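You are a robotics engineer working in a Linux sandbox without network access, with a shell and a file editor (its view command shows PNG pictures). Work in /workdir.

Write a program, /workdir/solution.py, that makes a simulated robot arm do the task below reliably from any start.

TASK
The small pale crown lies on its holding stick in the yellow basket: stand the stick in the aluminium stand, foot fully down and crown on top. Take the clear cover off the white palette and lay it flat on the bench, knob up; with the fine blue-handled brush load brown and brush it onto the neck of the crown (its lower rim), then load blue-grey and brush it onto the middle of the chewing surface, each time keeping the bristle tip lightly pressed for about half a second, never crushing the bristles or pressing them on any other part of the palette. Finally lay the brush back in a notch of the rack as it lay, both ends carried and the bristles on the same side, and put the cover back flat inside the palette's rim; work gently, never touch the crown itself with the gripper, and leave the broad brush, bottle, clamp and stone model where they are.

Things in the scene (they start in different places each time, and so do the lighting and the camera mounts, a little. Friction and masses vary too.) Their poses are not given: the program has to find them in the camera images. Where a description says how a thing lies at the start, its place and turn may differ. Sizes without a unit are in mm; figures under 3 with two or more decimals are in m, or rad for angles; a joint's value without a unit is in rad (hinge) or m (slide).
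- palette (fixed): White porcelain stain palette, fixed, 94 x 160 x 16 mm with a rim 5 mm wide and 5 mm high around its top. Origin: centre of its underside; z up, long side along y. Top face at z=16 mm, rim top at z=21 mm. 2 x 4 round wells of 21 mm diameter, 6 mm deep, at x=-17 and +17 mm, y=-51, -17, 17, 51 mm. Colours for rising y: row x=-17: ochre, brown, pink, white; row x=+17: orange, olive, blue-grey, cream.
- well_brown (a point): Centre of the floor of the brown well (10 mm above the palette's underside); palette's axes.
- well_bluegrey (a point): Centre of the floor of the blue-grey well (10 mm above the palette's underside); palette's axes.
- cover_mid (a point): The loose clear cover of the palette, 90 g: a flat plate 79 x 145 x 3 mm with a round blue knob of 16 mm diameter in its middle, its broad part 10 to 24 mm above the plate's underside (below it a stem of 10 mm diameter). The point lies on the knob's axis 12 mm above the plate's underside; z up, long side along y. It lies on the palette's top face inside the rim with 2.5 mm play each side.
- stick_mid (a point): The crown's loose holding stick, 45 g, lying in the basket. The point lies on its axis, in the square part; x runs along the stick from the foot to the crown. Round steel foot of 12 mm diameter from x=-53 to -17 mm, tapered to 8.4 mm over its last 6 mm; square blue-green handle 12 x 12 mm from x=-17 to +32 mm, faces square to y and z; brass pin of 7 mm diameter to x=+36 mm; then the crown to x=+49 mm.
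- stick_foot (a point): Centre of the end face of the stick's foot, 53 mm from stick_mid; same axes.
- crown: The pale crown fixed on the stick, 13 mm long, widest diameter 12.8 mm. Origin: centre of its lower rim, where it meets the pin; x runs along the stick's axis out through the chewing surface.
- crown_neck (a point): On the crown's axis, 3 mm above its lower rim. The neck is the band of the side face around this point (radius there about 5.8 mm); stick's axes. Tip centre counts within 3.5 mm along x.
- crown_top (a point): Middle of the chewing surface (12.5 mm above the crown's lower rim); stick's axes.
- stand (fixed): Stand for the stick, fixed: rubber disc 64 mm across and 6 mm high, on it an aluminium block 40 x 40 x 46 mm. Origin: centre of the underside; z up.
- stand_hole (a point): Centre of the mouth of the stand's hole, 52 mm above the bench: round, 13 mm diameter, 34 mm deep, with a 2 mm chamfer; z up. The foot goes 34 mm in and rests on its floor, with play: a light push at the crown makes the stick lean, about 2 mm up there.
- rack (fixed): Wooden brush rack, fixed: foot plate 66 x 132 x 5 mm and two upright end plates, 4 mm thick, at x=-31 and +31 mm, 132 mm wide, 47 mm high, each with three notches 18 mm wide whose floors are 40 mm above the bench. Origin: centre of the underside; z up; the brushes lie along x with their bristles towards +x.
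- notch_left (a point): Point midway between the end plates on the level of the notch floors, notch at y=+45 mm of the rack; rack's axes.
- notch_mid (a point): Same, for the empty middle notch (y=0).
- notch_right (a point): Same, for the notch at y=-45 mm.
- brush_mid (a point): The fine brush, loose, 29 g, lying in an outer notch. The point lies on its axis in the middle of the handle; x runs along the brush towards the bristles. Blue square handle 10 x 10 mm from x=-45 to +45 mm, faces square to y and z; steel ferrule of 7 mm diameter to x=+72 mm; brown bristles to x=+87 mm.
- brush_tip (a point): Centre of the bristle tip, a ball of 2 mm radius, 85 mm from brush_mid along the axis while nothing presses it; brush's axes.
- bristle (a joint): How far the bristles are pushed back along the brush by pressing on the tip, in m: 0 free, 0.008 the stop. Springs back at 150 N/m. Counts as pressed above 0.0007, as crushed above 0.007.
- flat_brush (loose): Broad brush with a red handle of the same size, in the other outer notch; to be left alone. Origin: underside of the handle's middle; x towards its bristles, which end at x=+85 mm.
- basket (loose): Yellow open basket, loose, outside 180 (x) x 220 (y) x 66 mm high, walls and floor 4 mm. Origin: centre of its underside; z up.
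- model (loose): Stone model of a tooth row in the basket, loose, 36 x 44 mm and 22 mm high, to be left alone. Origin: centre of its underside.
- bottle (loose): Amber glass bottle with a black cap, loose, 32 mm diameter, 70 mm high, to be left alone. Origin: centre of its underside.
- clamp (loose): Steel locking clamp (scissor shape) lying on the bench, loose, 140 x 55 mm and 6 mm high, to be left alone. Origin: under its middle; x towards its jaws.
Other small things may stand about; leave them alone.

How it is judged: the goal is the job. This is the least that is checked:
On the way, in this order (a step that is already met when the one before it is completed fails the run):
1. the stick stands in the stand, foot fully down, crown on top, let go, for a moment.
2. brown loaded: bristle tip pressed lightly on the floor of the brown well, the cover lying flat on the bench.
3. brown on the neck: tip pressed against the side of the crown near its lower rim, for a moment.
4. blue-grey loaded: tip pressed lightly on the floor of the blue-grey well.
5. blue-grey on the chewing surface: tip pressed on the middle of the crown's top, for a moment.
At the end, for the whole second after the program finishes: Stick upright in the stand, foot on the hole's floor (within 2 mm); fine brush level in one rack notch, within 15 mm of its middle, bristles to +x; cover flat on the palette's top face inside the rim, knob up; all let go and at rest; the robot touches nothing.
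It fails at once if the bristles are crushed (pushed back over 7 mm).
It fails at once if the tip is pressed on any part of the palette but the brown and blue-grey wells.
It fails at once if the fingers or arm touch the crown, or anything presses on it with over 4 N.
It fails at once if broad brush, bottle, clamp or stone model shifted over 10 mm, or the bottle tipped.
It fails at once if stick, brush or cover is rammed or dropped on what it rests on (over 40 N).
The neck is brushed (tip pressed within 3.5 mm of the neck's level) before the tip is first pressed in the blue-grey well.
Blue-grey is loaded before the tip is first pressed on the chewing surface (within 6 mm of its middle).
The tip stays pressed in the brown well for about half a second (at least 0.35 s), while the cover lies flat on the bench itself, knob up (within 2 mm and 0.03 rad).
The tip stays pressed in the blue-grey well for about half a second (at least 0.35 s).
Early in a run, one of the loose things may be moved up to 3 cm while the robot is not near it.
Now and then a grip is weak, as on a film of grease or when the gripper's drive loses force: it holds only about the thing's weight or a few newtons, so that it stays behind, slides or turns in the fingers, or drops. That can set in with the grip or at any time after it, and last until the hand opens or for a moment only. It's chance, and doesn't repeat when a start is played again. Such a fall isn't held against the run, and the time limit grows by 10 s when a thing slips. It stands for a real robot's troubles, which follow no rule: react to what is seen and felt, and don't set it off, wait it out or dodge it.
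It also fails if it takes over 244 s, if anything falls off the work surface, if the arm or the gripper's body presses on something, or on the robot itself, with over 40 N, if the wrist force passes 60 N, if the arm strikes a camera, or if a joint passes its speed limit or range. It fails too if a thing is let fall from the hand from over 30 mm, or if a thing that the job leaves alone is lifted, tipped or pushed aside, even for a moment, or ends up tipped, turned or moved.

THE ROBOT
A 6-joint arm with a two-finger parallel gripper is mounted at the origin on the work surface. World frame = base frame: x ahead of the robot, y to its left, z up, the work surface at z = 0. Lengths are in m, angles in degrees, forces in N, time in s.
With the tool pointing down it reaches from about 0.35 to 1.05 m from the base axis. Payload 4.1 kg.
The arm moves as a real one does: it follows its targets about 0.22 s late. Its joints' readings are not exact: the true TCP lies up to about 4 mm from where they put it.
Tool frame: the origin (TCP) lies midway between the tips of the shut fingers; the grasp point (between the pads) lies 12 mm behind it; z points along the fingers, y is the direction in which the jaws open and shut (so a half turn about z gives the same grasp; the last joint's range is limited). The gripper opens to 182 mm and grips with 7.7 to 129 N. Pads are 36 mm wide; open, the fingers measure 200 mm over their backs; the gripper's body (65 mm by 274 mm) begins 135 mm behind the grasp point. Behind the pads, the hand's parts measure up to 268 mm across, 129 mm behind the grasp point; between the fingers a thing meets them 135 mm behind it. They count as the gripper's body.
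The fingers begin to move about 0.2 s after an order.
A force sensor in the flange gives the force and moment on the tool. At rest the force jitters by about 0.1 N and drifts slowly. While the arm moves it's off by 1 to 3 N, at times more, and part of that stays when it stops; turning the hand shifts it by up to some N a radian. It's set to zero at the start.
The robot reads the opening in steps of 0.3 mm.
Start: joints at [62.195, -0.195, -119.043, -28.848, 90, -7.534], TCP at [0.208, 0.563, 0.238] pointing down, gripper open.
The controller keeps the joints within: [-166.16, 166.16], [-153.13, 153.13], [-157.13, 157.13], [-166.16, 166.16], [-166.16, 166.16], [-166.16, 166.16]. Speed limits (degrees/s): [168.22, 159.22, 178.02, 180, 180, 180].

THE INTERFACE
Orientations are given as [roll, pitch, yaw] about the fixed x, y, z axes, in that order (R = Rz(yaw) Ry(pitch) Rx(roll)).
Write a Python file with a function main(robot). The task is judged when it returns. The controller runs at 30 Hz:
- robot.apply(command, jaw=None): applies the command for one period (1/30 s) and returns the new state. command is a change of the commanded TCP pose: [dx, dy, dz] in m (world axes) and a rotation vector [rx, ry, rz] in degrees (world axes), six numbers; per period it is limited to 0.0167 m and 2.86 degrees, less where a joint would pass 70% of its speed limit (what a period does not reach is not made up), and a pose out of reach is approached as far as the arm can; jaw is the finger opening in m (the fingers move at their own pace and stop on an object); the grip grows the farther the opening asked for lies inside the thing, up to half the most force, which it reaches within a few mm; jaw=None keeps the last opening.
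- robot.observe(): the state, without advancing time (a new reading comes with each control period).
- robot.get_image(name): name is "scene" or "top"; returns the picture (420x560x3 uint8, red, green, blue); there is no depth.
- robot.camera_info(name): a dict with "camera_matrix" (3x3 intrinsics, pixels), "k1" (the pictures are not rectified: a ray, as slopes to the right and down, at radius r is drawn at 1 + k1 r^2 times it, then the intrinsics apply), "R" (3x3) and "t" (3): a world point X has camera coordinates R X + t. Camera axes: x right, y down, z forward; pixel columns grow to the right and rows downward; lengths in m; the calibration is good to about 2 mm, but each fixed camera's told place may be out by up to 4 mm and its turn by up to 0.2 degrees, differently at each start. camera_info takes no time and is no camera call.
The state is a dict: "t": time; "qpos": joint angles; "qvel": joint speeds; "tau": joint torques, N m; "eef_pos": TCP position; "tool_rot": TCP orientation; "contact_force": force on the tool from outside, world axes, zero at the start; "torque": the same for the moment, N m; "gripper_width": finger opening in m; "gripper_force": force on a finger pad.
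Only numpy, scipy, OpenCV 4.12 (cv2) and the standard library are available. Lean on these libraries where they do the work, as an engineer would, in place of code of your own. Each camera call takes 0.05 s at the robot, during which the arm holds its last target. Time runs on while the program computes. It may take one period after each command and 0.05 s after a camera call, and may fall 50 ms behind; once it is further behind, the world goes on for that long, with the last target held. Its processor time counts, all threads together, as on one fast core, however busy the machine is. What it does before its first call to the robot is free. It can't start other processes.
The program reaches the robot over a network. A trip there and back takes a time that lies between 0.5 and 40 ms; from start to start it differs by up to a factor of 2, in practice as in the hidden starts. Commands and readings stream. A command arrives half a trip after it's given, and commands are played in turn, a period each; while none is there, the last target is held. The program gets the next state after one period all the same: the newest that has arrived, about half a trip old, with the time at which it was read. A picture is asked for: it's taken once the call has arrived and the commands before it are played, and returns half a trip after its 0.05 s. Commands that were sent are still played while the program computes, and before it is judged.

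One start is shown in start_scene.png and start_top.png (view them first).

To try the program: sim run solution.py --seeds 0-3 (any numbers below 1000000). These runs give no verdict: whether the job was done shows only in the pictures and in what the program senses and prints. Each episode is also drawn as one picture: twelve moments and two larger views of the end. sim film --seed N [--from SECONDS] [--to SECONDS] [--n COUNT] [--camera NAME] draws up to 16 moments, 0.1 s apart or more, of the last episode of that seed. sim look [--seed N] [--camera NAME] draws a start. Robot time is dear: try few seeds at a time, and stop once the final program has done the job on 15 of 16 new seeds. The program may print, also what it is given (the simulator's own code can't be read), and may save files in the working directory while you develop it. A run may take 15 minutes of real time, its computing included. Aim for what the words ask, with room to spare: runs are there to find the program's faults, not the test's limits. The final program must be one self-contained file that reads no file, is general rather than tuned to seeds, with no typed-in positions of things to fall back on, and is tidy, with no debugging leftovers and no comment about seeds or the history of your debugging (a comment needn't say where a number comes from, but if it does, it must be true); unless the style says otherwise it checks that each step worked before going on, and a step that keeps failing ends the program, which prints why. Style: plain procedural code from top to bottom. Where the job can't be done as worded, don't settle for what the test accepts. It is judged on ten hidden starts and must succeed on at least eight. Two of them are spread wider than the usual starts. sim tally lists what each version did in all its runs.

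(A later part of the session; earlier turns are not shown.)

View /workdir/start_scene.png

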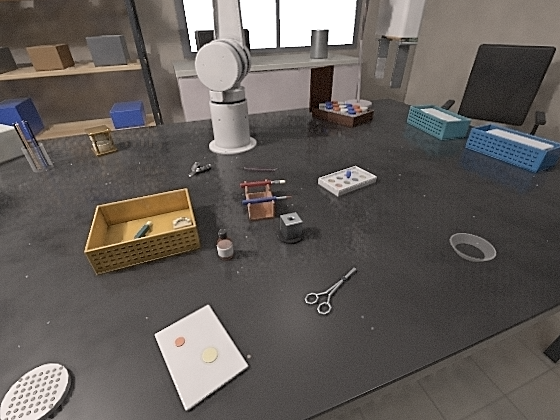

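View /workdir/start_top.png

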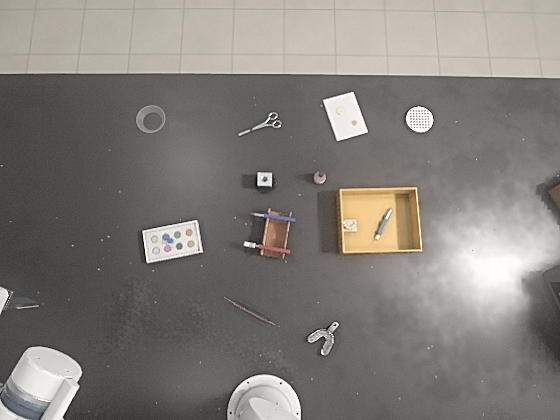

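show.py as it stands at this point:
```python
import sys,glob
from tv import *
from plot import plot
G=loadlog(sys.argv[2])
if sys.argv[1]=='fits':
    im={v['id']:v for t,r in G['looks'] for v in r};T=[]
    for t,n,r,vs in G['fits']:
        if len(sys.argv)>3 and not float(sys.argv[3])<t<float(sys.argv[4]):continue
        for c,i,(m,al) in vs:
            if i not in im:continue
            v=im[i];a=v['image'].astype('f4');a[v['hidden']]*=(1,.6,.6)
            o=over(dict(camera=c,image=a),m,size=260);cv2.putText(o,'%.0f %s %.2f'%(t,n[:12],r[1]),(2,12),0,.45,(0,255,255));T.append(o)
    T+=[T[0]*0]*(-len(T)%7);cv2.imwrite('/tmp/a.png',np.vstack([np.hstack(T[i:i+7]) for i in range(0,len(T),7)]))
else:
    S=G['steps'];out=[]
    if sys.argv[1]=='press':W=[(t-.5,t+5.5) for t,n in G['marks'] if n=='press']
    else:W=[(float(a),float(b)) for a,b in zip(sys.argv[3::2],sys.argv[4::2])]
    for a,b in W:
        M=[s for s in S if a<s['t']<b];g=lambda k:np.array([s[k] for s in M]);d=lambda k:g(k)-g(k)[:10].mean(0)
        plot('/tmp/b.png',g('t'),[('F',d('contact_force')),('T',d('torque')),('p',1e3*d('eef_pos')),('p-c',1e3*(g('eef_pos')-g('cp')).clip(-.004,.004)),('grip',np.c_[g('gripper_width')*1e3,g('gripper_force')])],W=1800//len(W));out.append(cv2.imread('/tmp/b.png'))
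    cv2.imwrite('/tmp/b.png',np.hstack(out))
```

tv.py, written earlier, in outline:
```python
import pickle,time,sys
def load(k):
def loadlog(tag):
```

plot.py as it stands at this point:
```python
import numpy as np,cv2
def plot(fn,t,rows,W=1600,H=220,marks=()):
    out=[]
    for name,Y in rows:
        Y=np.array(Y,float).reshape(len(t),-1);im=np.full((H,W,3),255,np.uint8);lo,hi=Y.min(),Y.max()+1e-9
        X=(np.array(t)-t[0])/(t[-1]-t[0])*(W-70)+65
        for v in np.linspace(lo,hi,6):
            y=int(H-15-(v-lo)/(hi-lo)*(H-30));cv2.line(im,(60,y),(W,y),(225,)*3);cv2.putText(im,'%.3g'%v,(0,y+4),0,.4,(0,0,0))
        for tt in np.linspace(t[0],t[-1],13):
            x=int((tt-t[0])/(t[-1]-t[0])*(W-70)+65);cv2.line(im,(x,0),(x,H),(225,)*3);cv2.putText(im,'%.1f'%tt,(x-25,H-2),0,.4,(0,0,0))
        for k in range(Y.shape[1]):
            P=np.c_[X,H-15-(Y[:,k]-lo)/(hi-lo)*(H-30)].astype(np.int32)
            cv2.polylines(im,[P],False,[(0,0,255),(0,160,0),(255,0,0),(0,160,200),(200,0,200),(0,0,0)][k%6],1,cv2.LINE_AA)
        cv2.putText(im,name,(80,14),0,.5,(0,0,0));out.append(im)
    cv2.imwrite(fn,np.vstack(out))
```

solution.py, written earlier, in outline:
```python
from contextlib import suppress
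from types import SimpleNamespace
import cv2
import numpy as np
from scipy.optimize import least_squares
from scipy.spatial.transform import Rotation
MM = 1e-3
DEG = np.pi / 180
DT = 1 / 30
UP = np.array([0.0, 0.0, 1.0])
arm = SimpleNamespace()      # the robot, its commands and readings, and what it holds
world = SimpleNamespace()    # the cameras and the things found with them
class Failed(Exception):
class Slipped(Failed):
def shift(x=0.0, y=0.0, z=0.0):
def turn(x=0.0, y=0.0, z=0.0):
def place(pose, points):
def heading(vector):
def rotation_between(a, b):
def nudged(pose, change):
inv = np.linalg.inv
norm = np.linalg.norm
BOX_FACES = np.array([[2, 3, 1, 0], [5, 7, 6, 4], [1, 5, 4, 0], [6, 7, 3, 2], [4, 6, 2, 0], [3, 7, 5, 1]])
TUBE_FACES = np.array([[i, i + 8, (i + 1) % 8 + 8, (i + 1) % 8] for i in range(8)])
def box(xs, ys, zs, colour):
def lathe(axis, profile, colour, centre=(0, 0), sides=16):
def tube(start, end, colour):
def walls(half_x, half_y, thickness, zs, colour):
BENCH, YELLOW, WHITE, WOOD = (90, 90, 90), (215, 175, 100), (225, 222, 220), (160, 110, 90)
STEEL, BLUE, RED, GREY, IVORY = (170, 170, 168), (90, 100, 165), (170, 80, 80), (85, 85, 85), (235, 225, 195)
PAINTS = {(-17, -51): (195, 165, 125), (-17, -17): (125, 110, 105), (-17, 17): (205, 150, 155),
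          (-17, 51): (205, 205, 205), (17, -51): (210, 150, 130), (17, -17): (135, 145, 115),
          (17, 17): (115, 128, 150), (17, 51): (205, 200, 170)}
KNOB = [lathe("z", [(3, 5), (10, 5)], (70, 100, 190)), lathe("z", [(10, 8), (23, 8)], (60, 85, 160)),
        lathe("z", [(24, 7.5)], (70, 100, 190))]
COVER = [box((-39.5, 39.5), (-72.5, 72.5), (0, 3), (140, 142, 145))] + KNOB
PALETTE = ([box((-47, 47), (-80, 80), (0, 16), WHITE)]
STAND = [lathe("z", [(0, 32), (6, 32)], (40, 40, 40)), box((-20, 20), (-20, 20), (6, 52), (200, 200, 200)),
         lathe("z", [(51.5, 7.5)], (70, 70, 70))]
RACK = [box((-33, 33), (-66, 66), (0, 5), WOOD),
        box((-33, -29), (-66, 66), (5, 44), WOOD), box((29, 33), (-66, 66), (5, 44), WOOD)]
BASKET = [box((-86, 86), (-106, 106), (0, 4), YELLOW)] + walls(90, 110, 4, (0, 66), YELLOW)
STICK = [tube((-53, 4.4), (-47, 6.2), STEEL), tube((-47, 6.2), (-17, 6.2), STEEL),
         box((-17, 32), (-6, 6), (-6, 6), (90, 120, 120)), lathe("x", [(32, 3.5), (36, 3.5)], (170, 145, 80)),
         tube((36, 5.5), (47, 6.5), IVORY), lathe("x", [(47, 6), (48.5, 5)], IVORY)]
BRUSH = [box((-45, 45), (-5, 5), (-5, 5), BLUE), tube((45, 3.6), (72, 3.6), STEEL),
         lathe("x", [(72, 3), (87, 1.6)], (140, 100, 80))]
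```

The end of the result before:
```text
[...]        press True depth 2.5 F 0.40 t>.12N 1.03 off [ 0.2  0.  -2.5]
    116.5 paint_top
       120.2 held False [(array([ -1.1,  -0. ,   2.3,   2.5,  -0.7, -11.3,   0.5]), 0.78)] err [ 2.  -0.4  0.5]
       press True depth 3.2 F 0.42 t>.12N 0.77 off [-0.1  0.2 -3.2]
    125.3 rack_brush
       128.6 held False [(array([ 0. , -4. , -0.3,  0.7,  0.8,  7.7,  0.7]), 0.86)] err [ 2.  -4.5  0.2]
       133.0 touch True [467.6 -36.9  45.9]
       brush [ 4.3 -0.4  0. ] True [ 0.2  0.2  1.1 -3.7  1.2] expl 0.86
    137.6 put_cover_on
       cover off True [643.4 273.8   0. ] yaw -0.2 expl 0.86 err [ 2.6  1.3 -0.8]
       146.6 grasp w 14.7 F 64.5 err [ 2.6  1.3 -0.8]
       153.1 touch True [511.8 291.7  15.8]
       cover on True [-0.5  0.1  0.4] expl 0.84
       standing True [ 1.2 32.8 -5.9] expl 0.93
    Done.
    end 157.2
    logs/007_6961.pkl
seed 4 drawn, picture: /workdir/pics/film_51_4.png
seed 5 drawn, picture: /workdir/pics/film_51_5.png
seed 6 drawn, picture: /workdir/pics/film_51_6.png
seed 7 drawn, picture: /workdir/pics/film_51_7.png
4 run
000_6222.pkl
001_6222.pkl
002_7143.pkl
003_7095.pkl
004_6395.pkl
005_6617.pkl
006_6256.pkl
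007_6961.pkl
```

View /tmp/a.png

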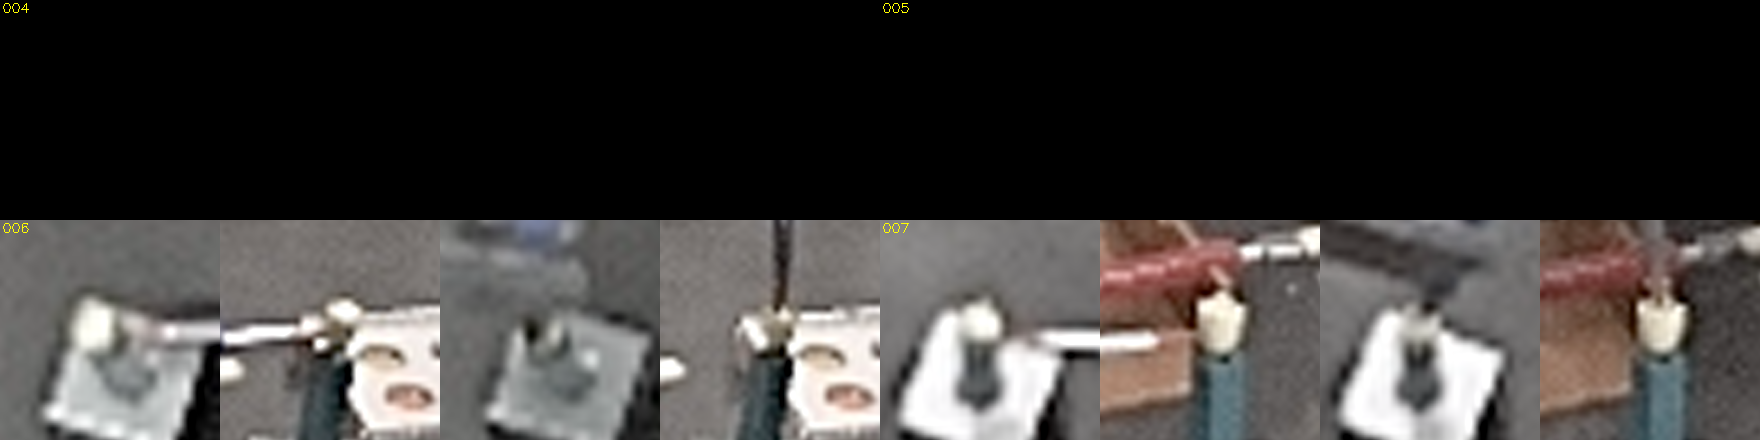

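```bash
cd /workdir; python3 show.py w 005 14 23; cp /tmp/b.png /tmp/c.png; python3 show.py w 004 30 45 79 90; python3 show.py fits 004 20 108
```

View /tmp/c.png

View /tmp/b.png

View /tmp/a.png

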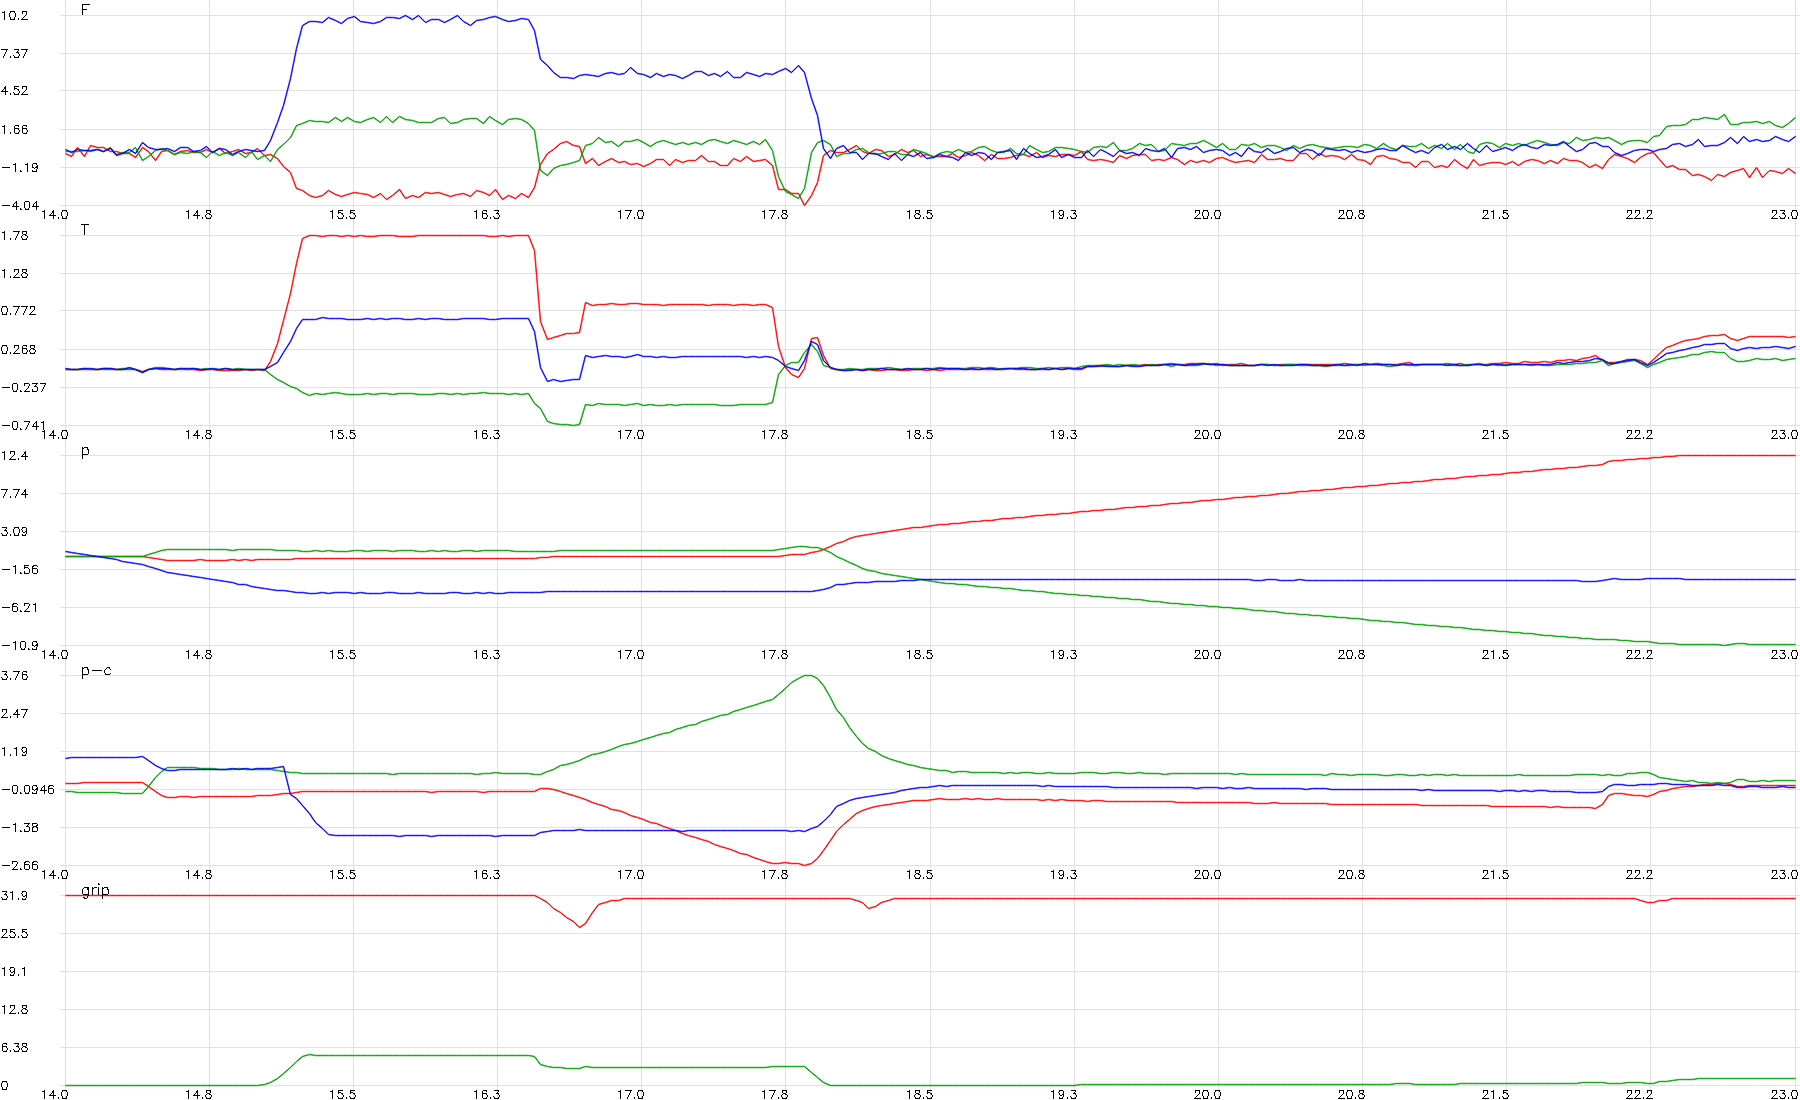

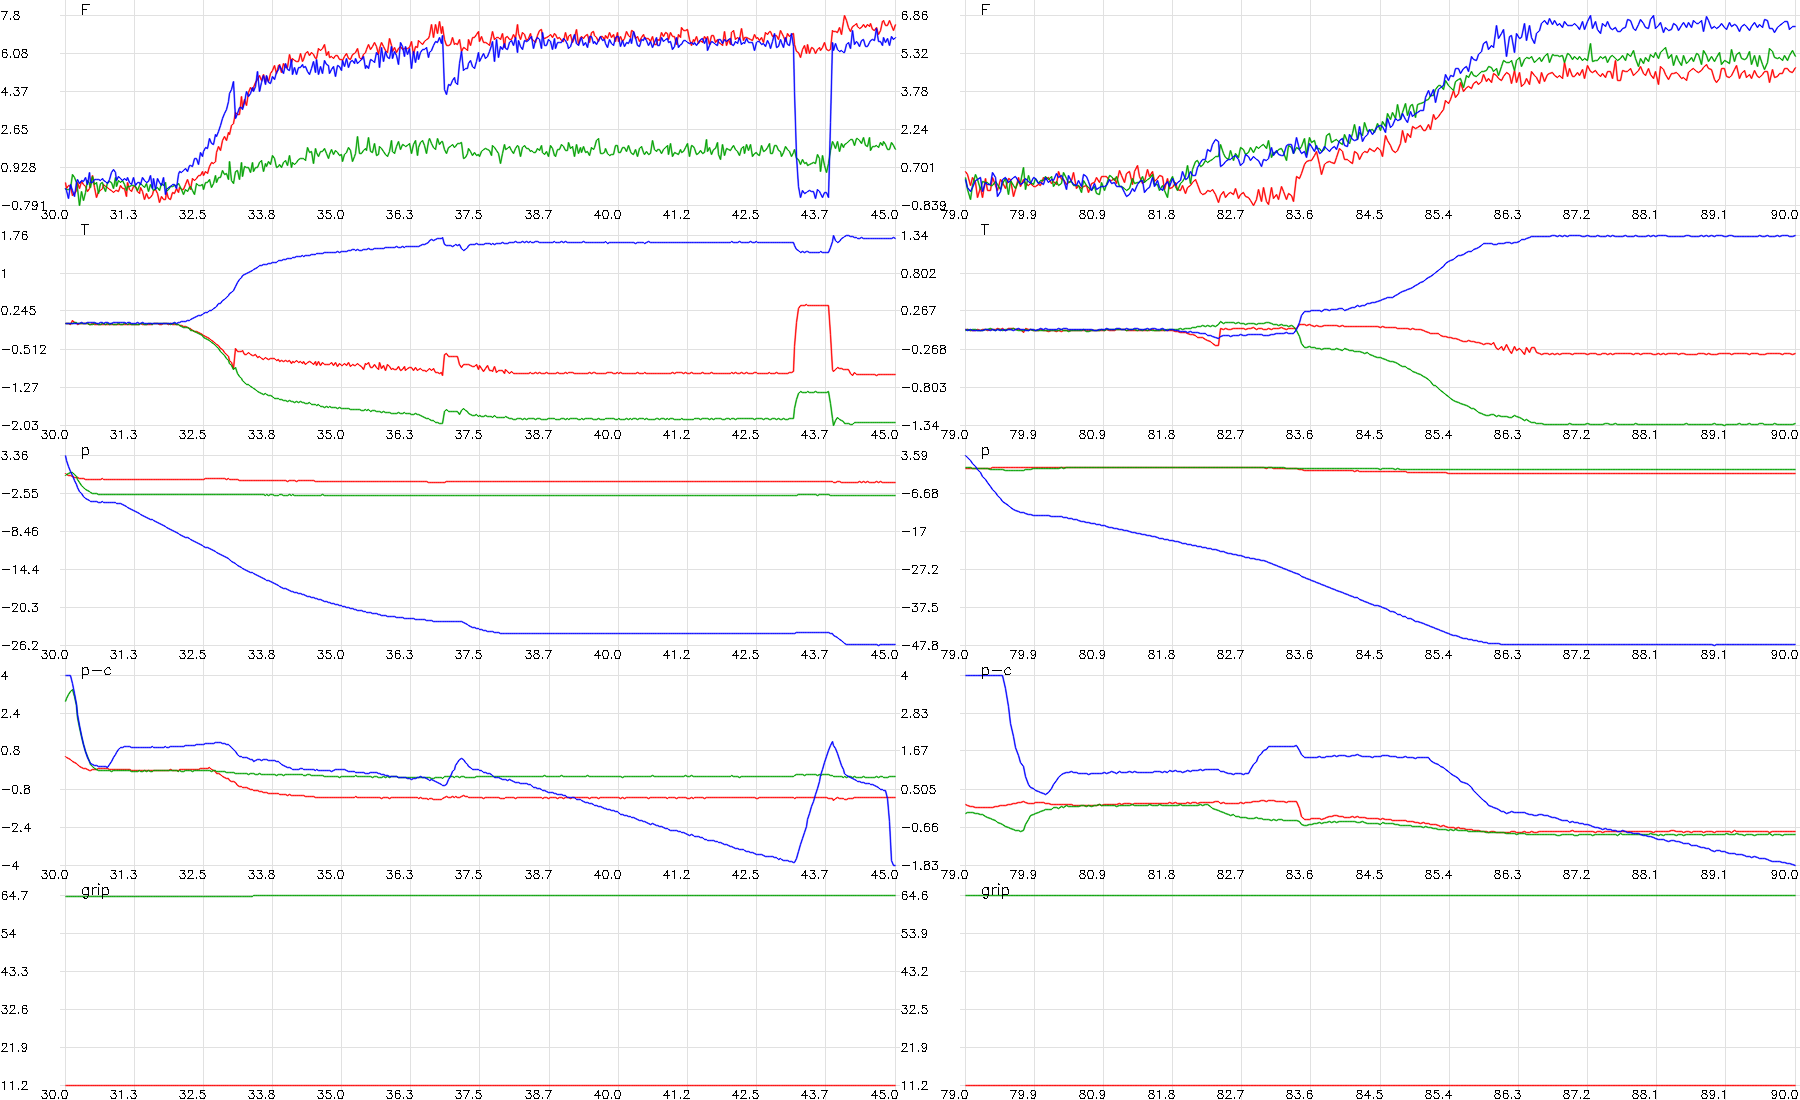

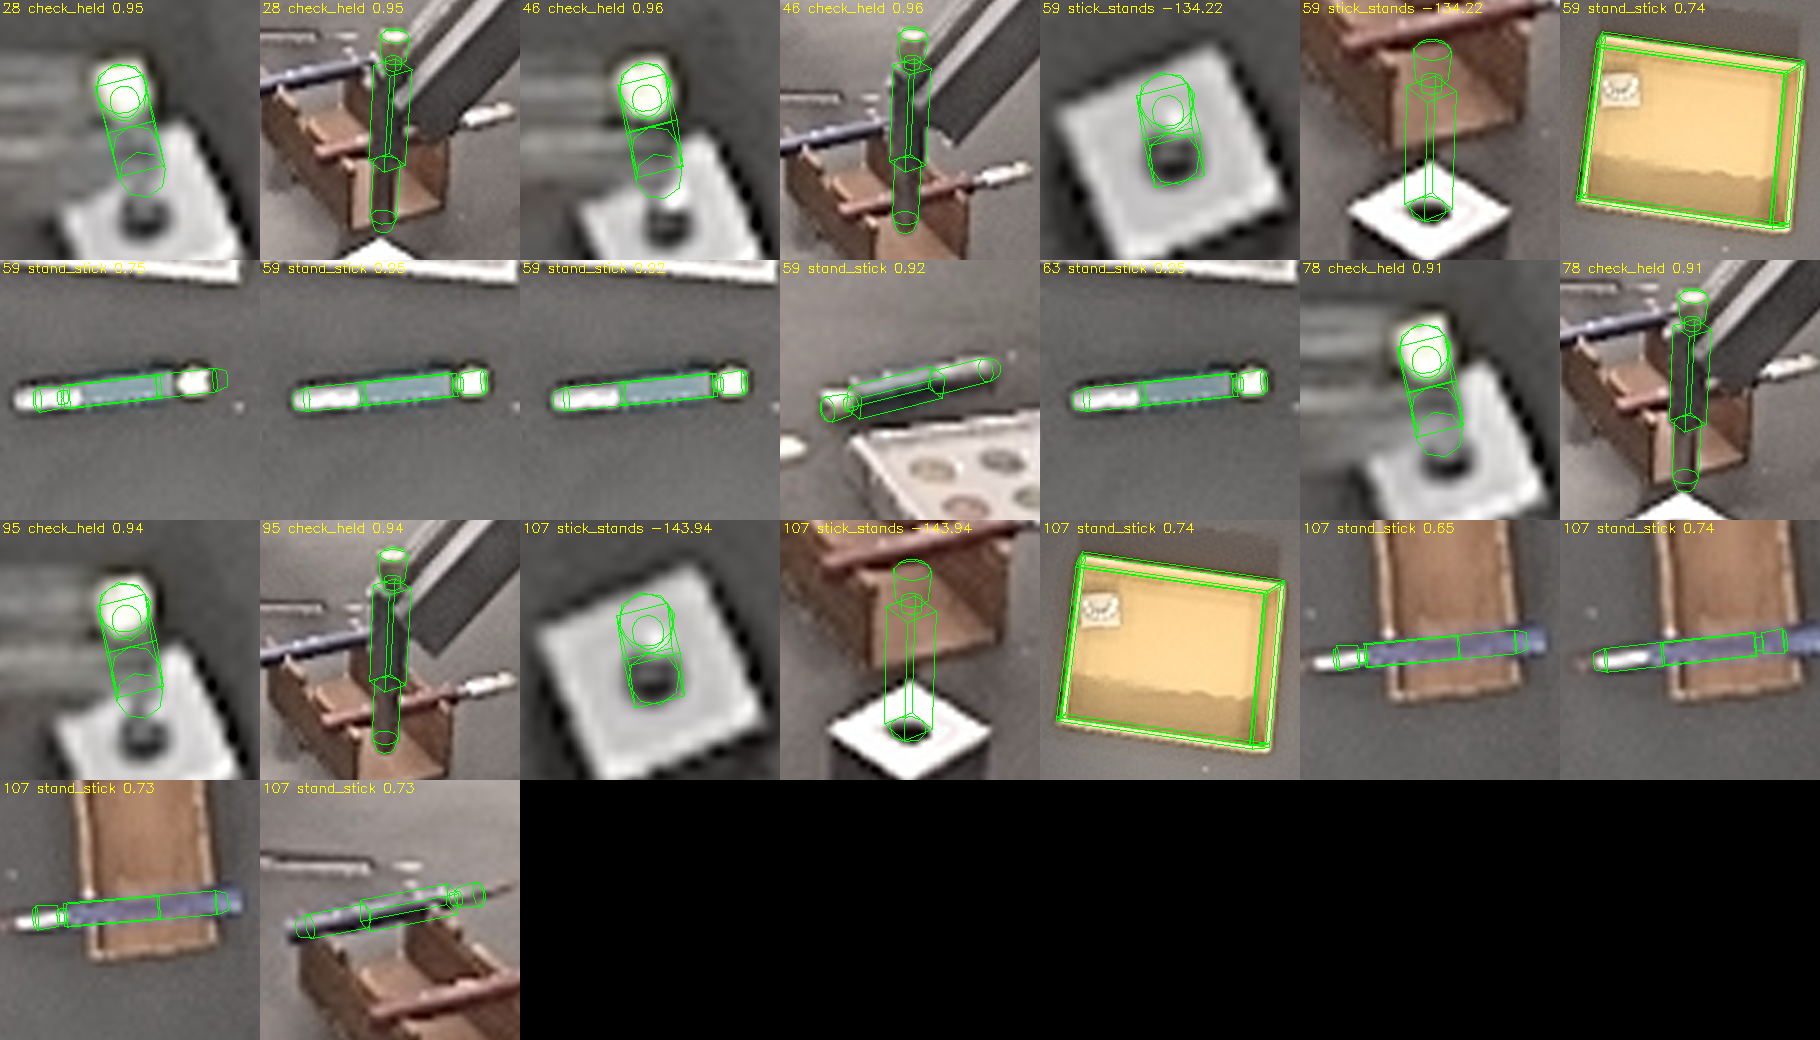

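```bash
cd /workdir; cat > t7.py <<'E'
from tv import loadlog
from solution import *
from plot import plot
out=[]
for tag,a,b in(('004',29.5,45),('004',79,94),('005',14,20)):
    G=loadlog(tag);M=[s for s in G['steps'] if a<s['t']<b];g=lambda k:np.array([s[k] for s in M],float)
    P=sensed_pose(M[0]);qc=[]
    R=Rotation.from_euler('xyz',g('tool_rot')[:40],degrees=True).mean().as_matrix()
    for s in M:T=shift(*s['cp']);T[:3,:3]=R;qc.append(np.degrees(arm_layout(T)[0]))
    qc=np.array(qc);q=g('qpos')
    plot('/tmp/b.png',g('t'),[('q',(q-q[30])[:,:5]),('qc-q',(qc-q).clip(-.5,.5)[:,:5]),('tau',(g('tau')-g('tau')[30])[:,:5]),('F',g('contact_force')-g('contact_force')[20])],W=600,H=260);out.append(cv2.imread('/tmp/b.png'))
cv2.imwrite('/tmp/b.png',np.hstack(out))
E
python3 t7.py
```

View /tmp/b.png

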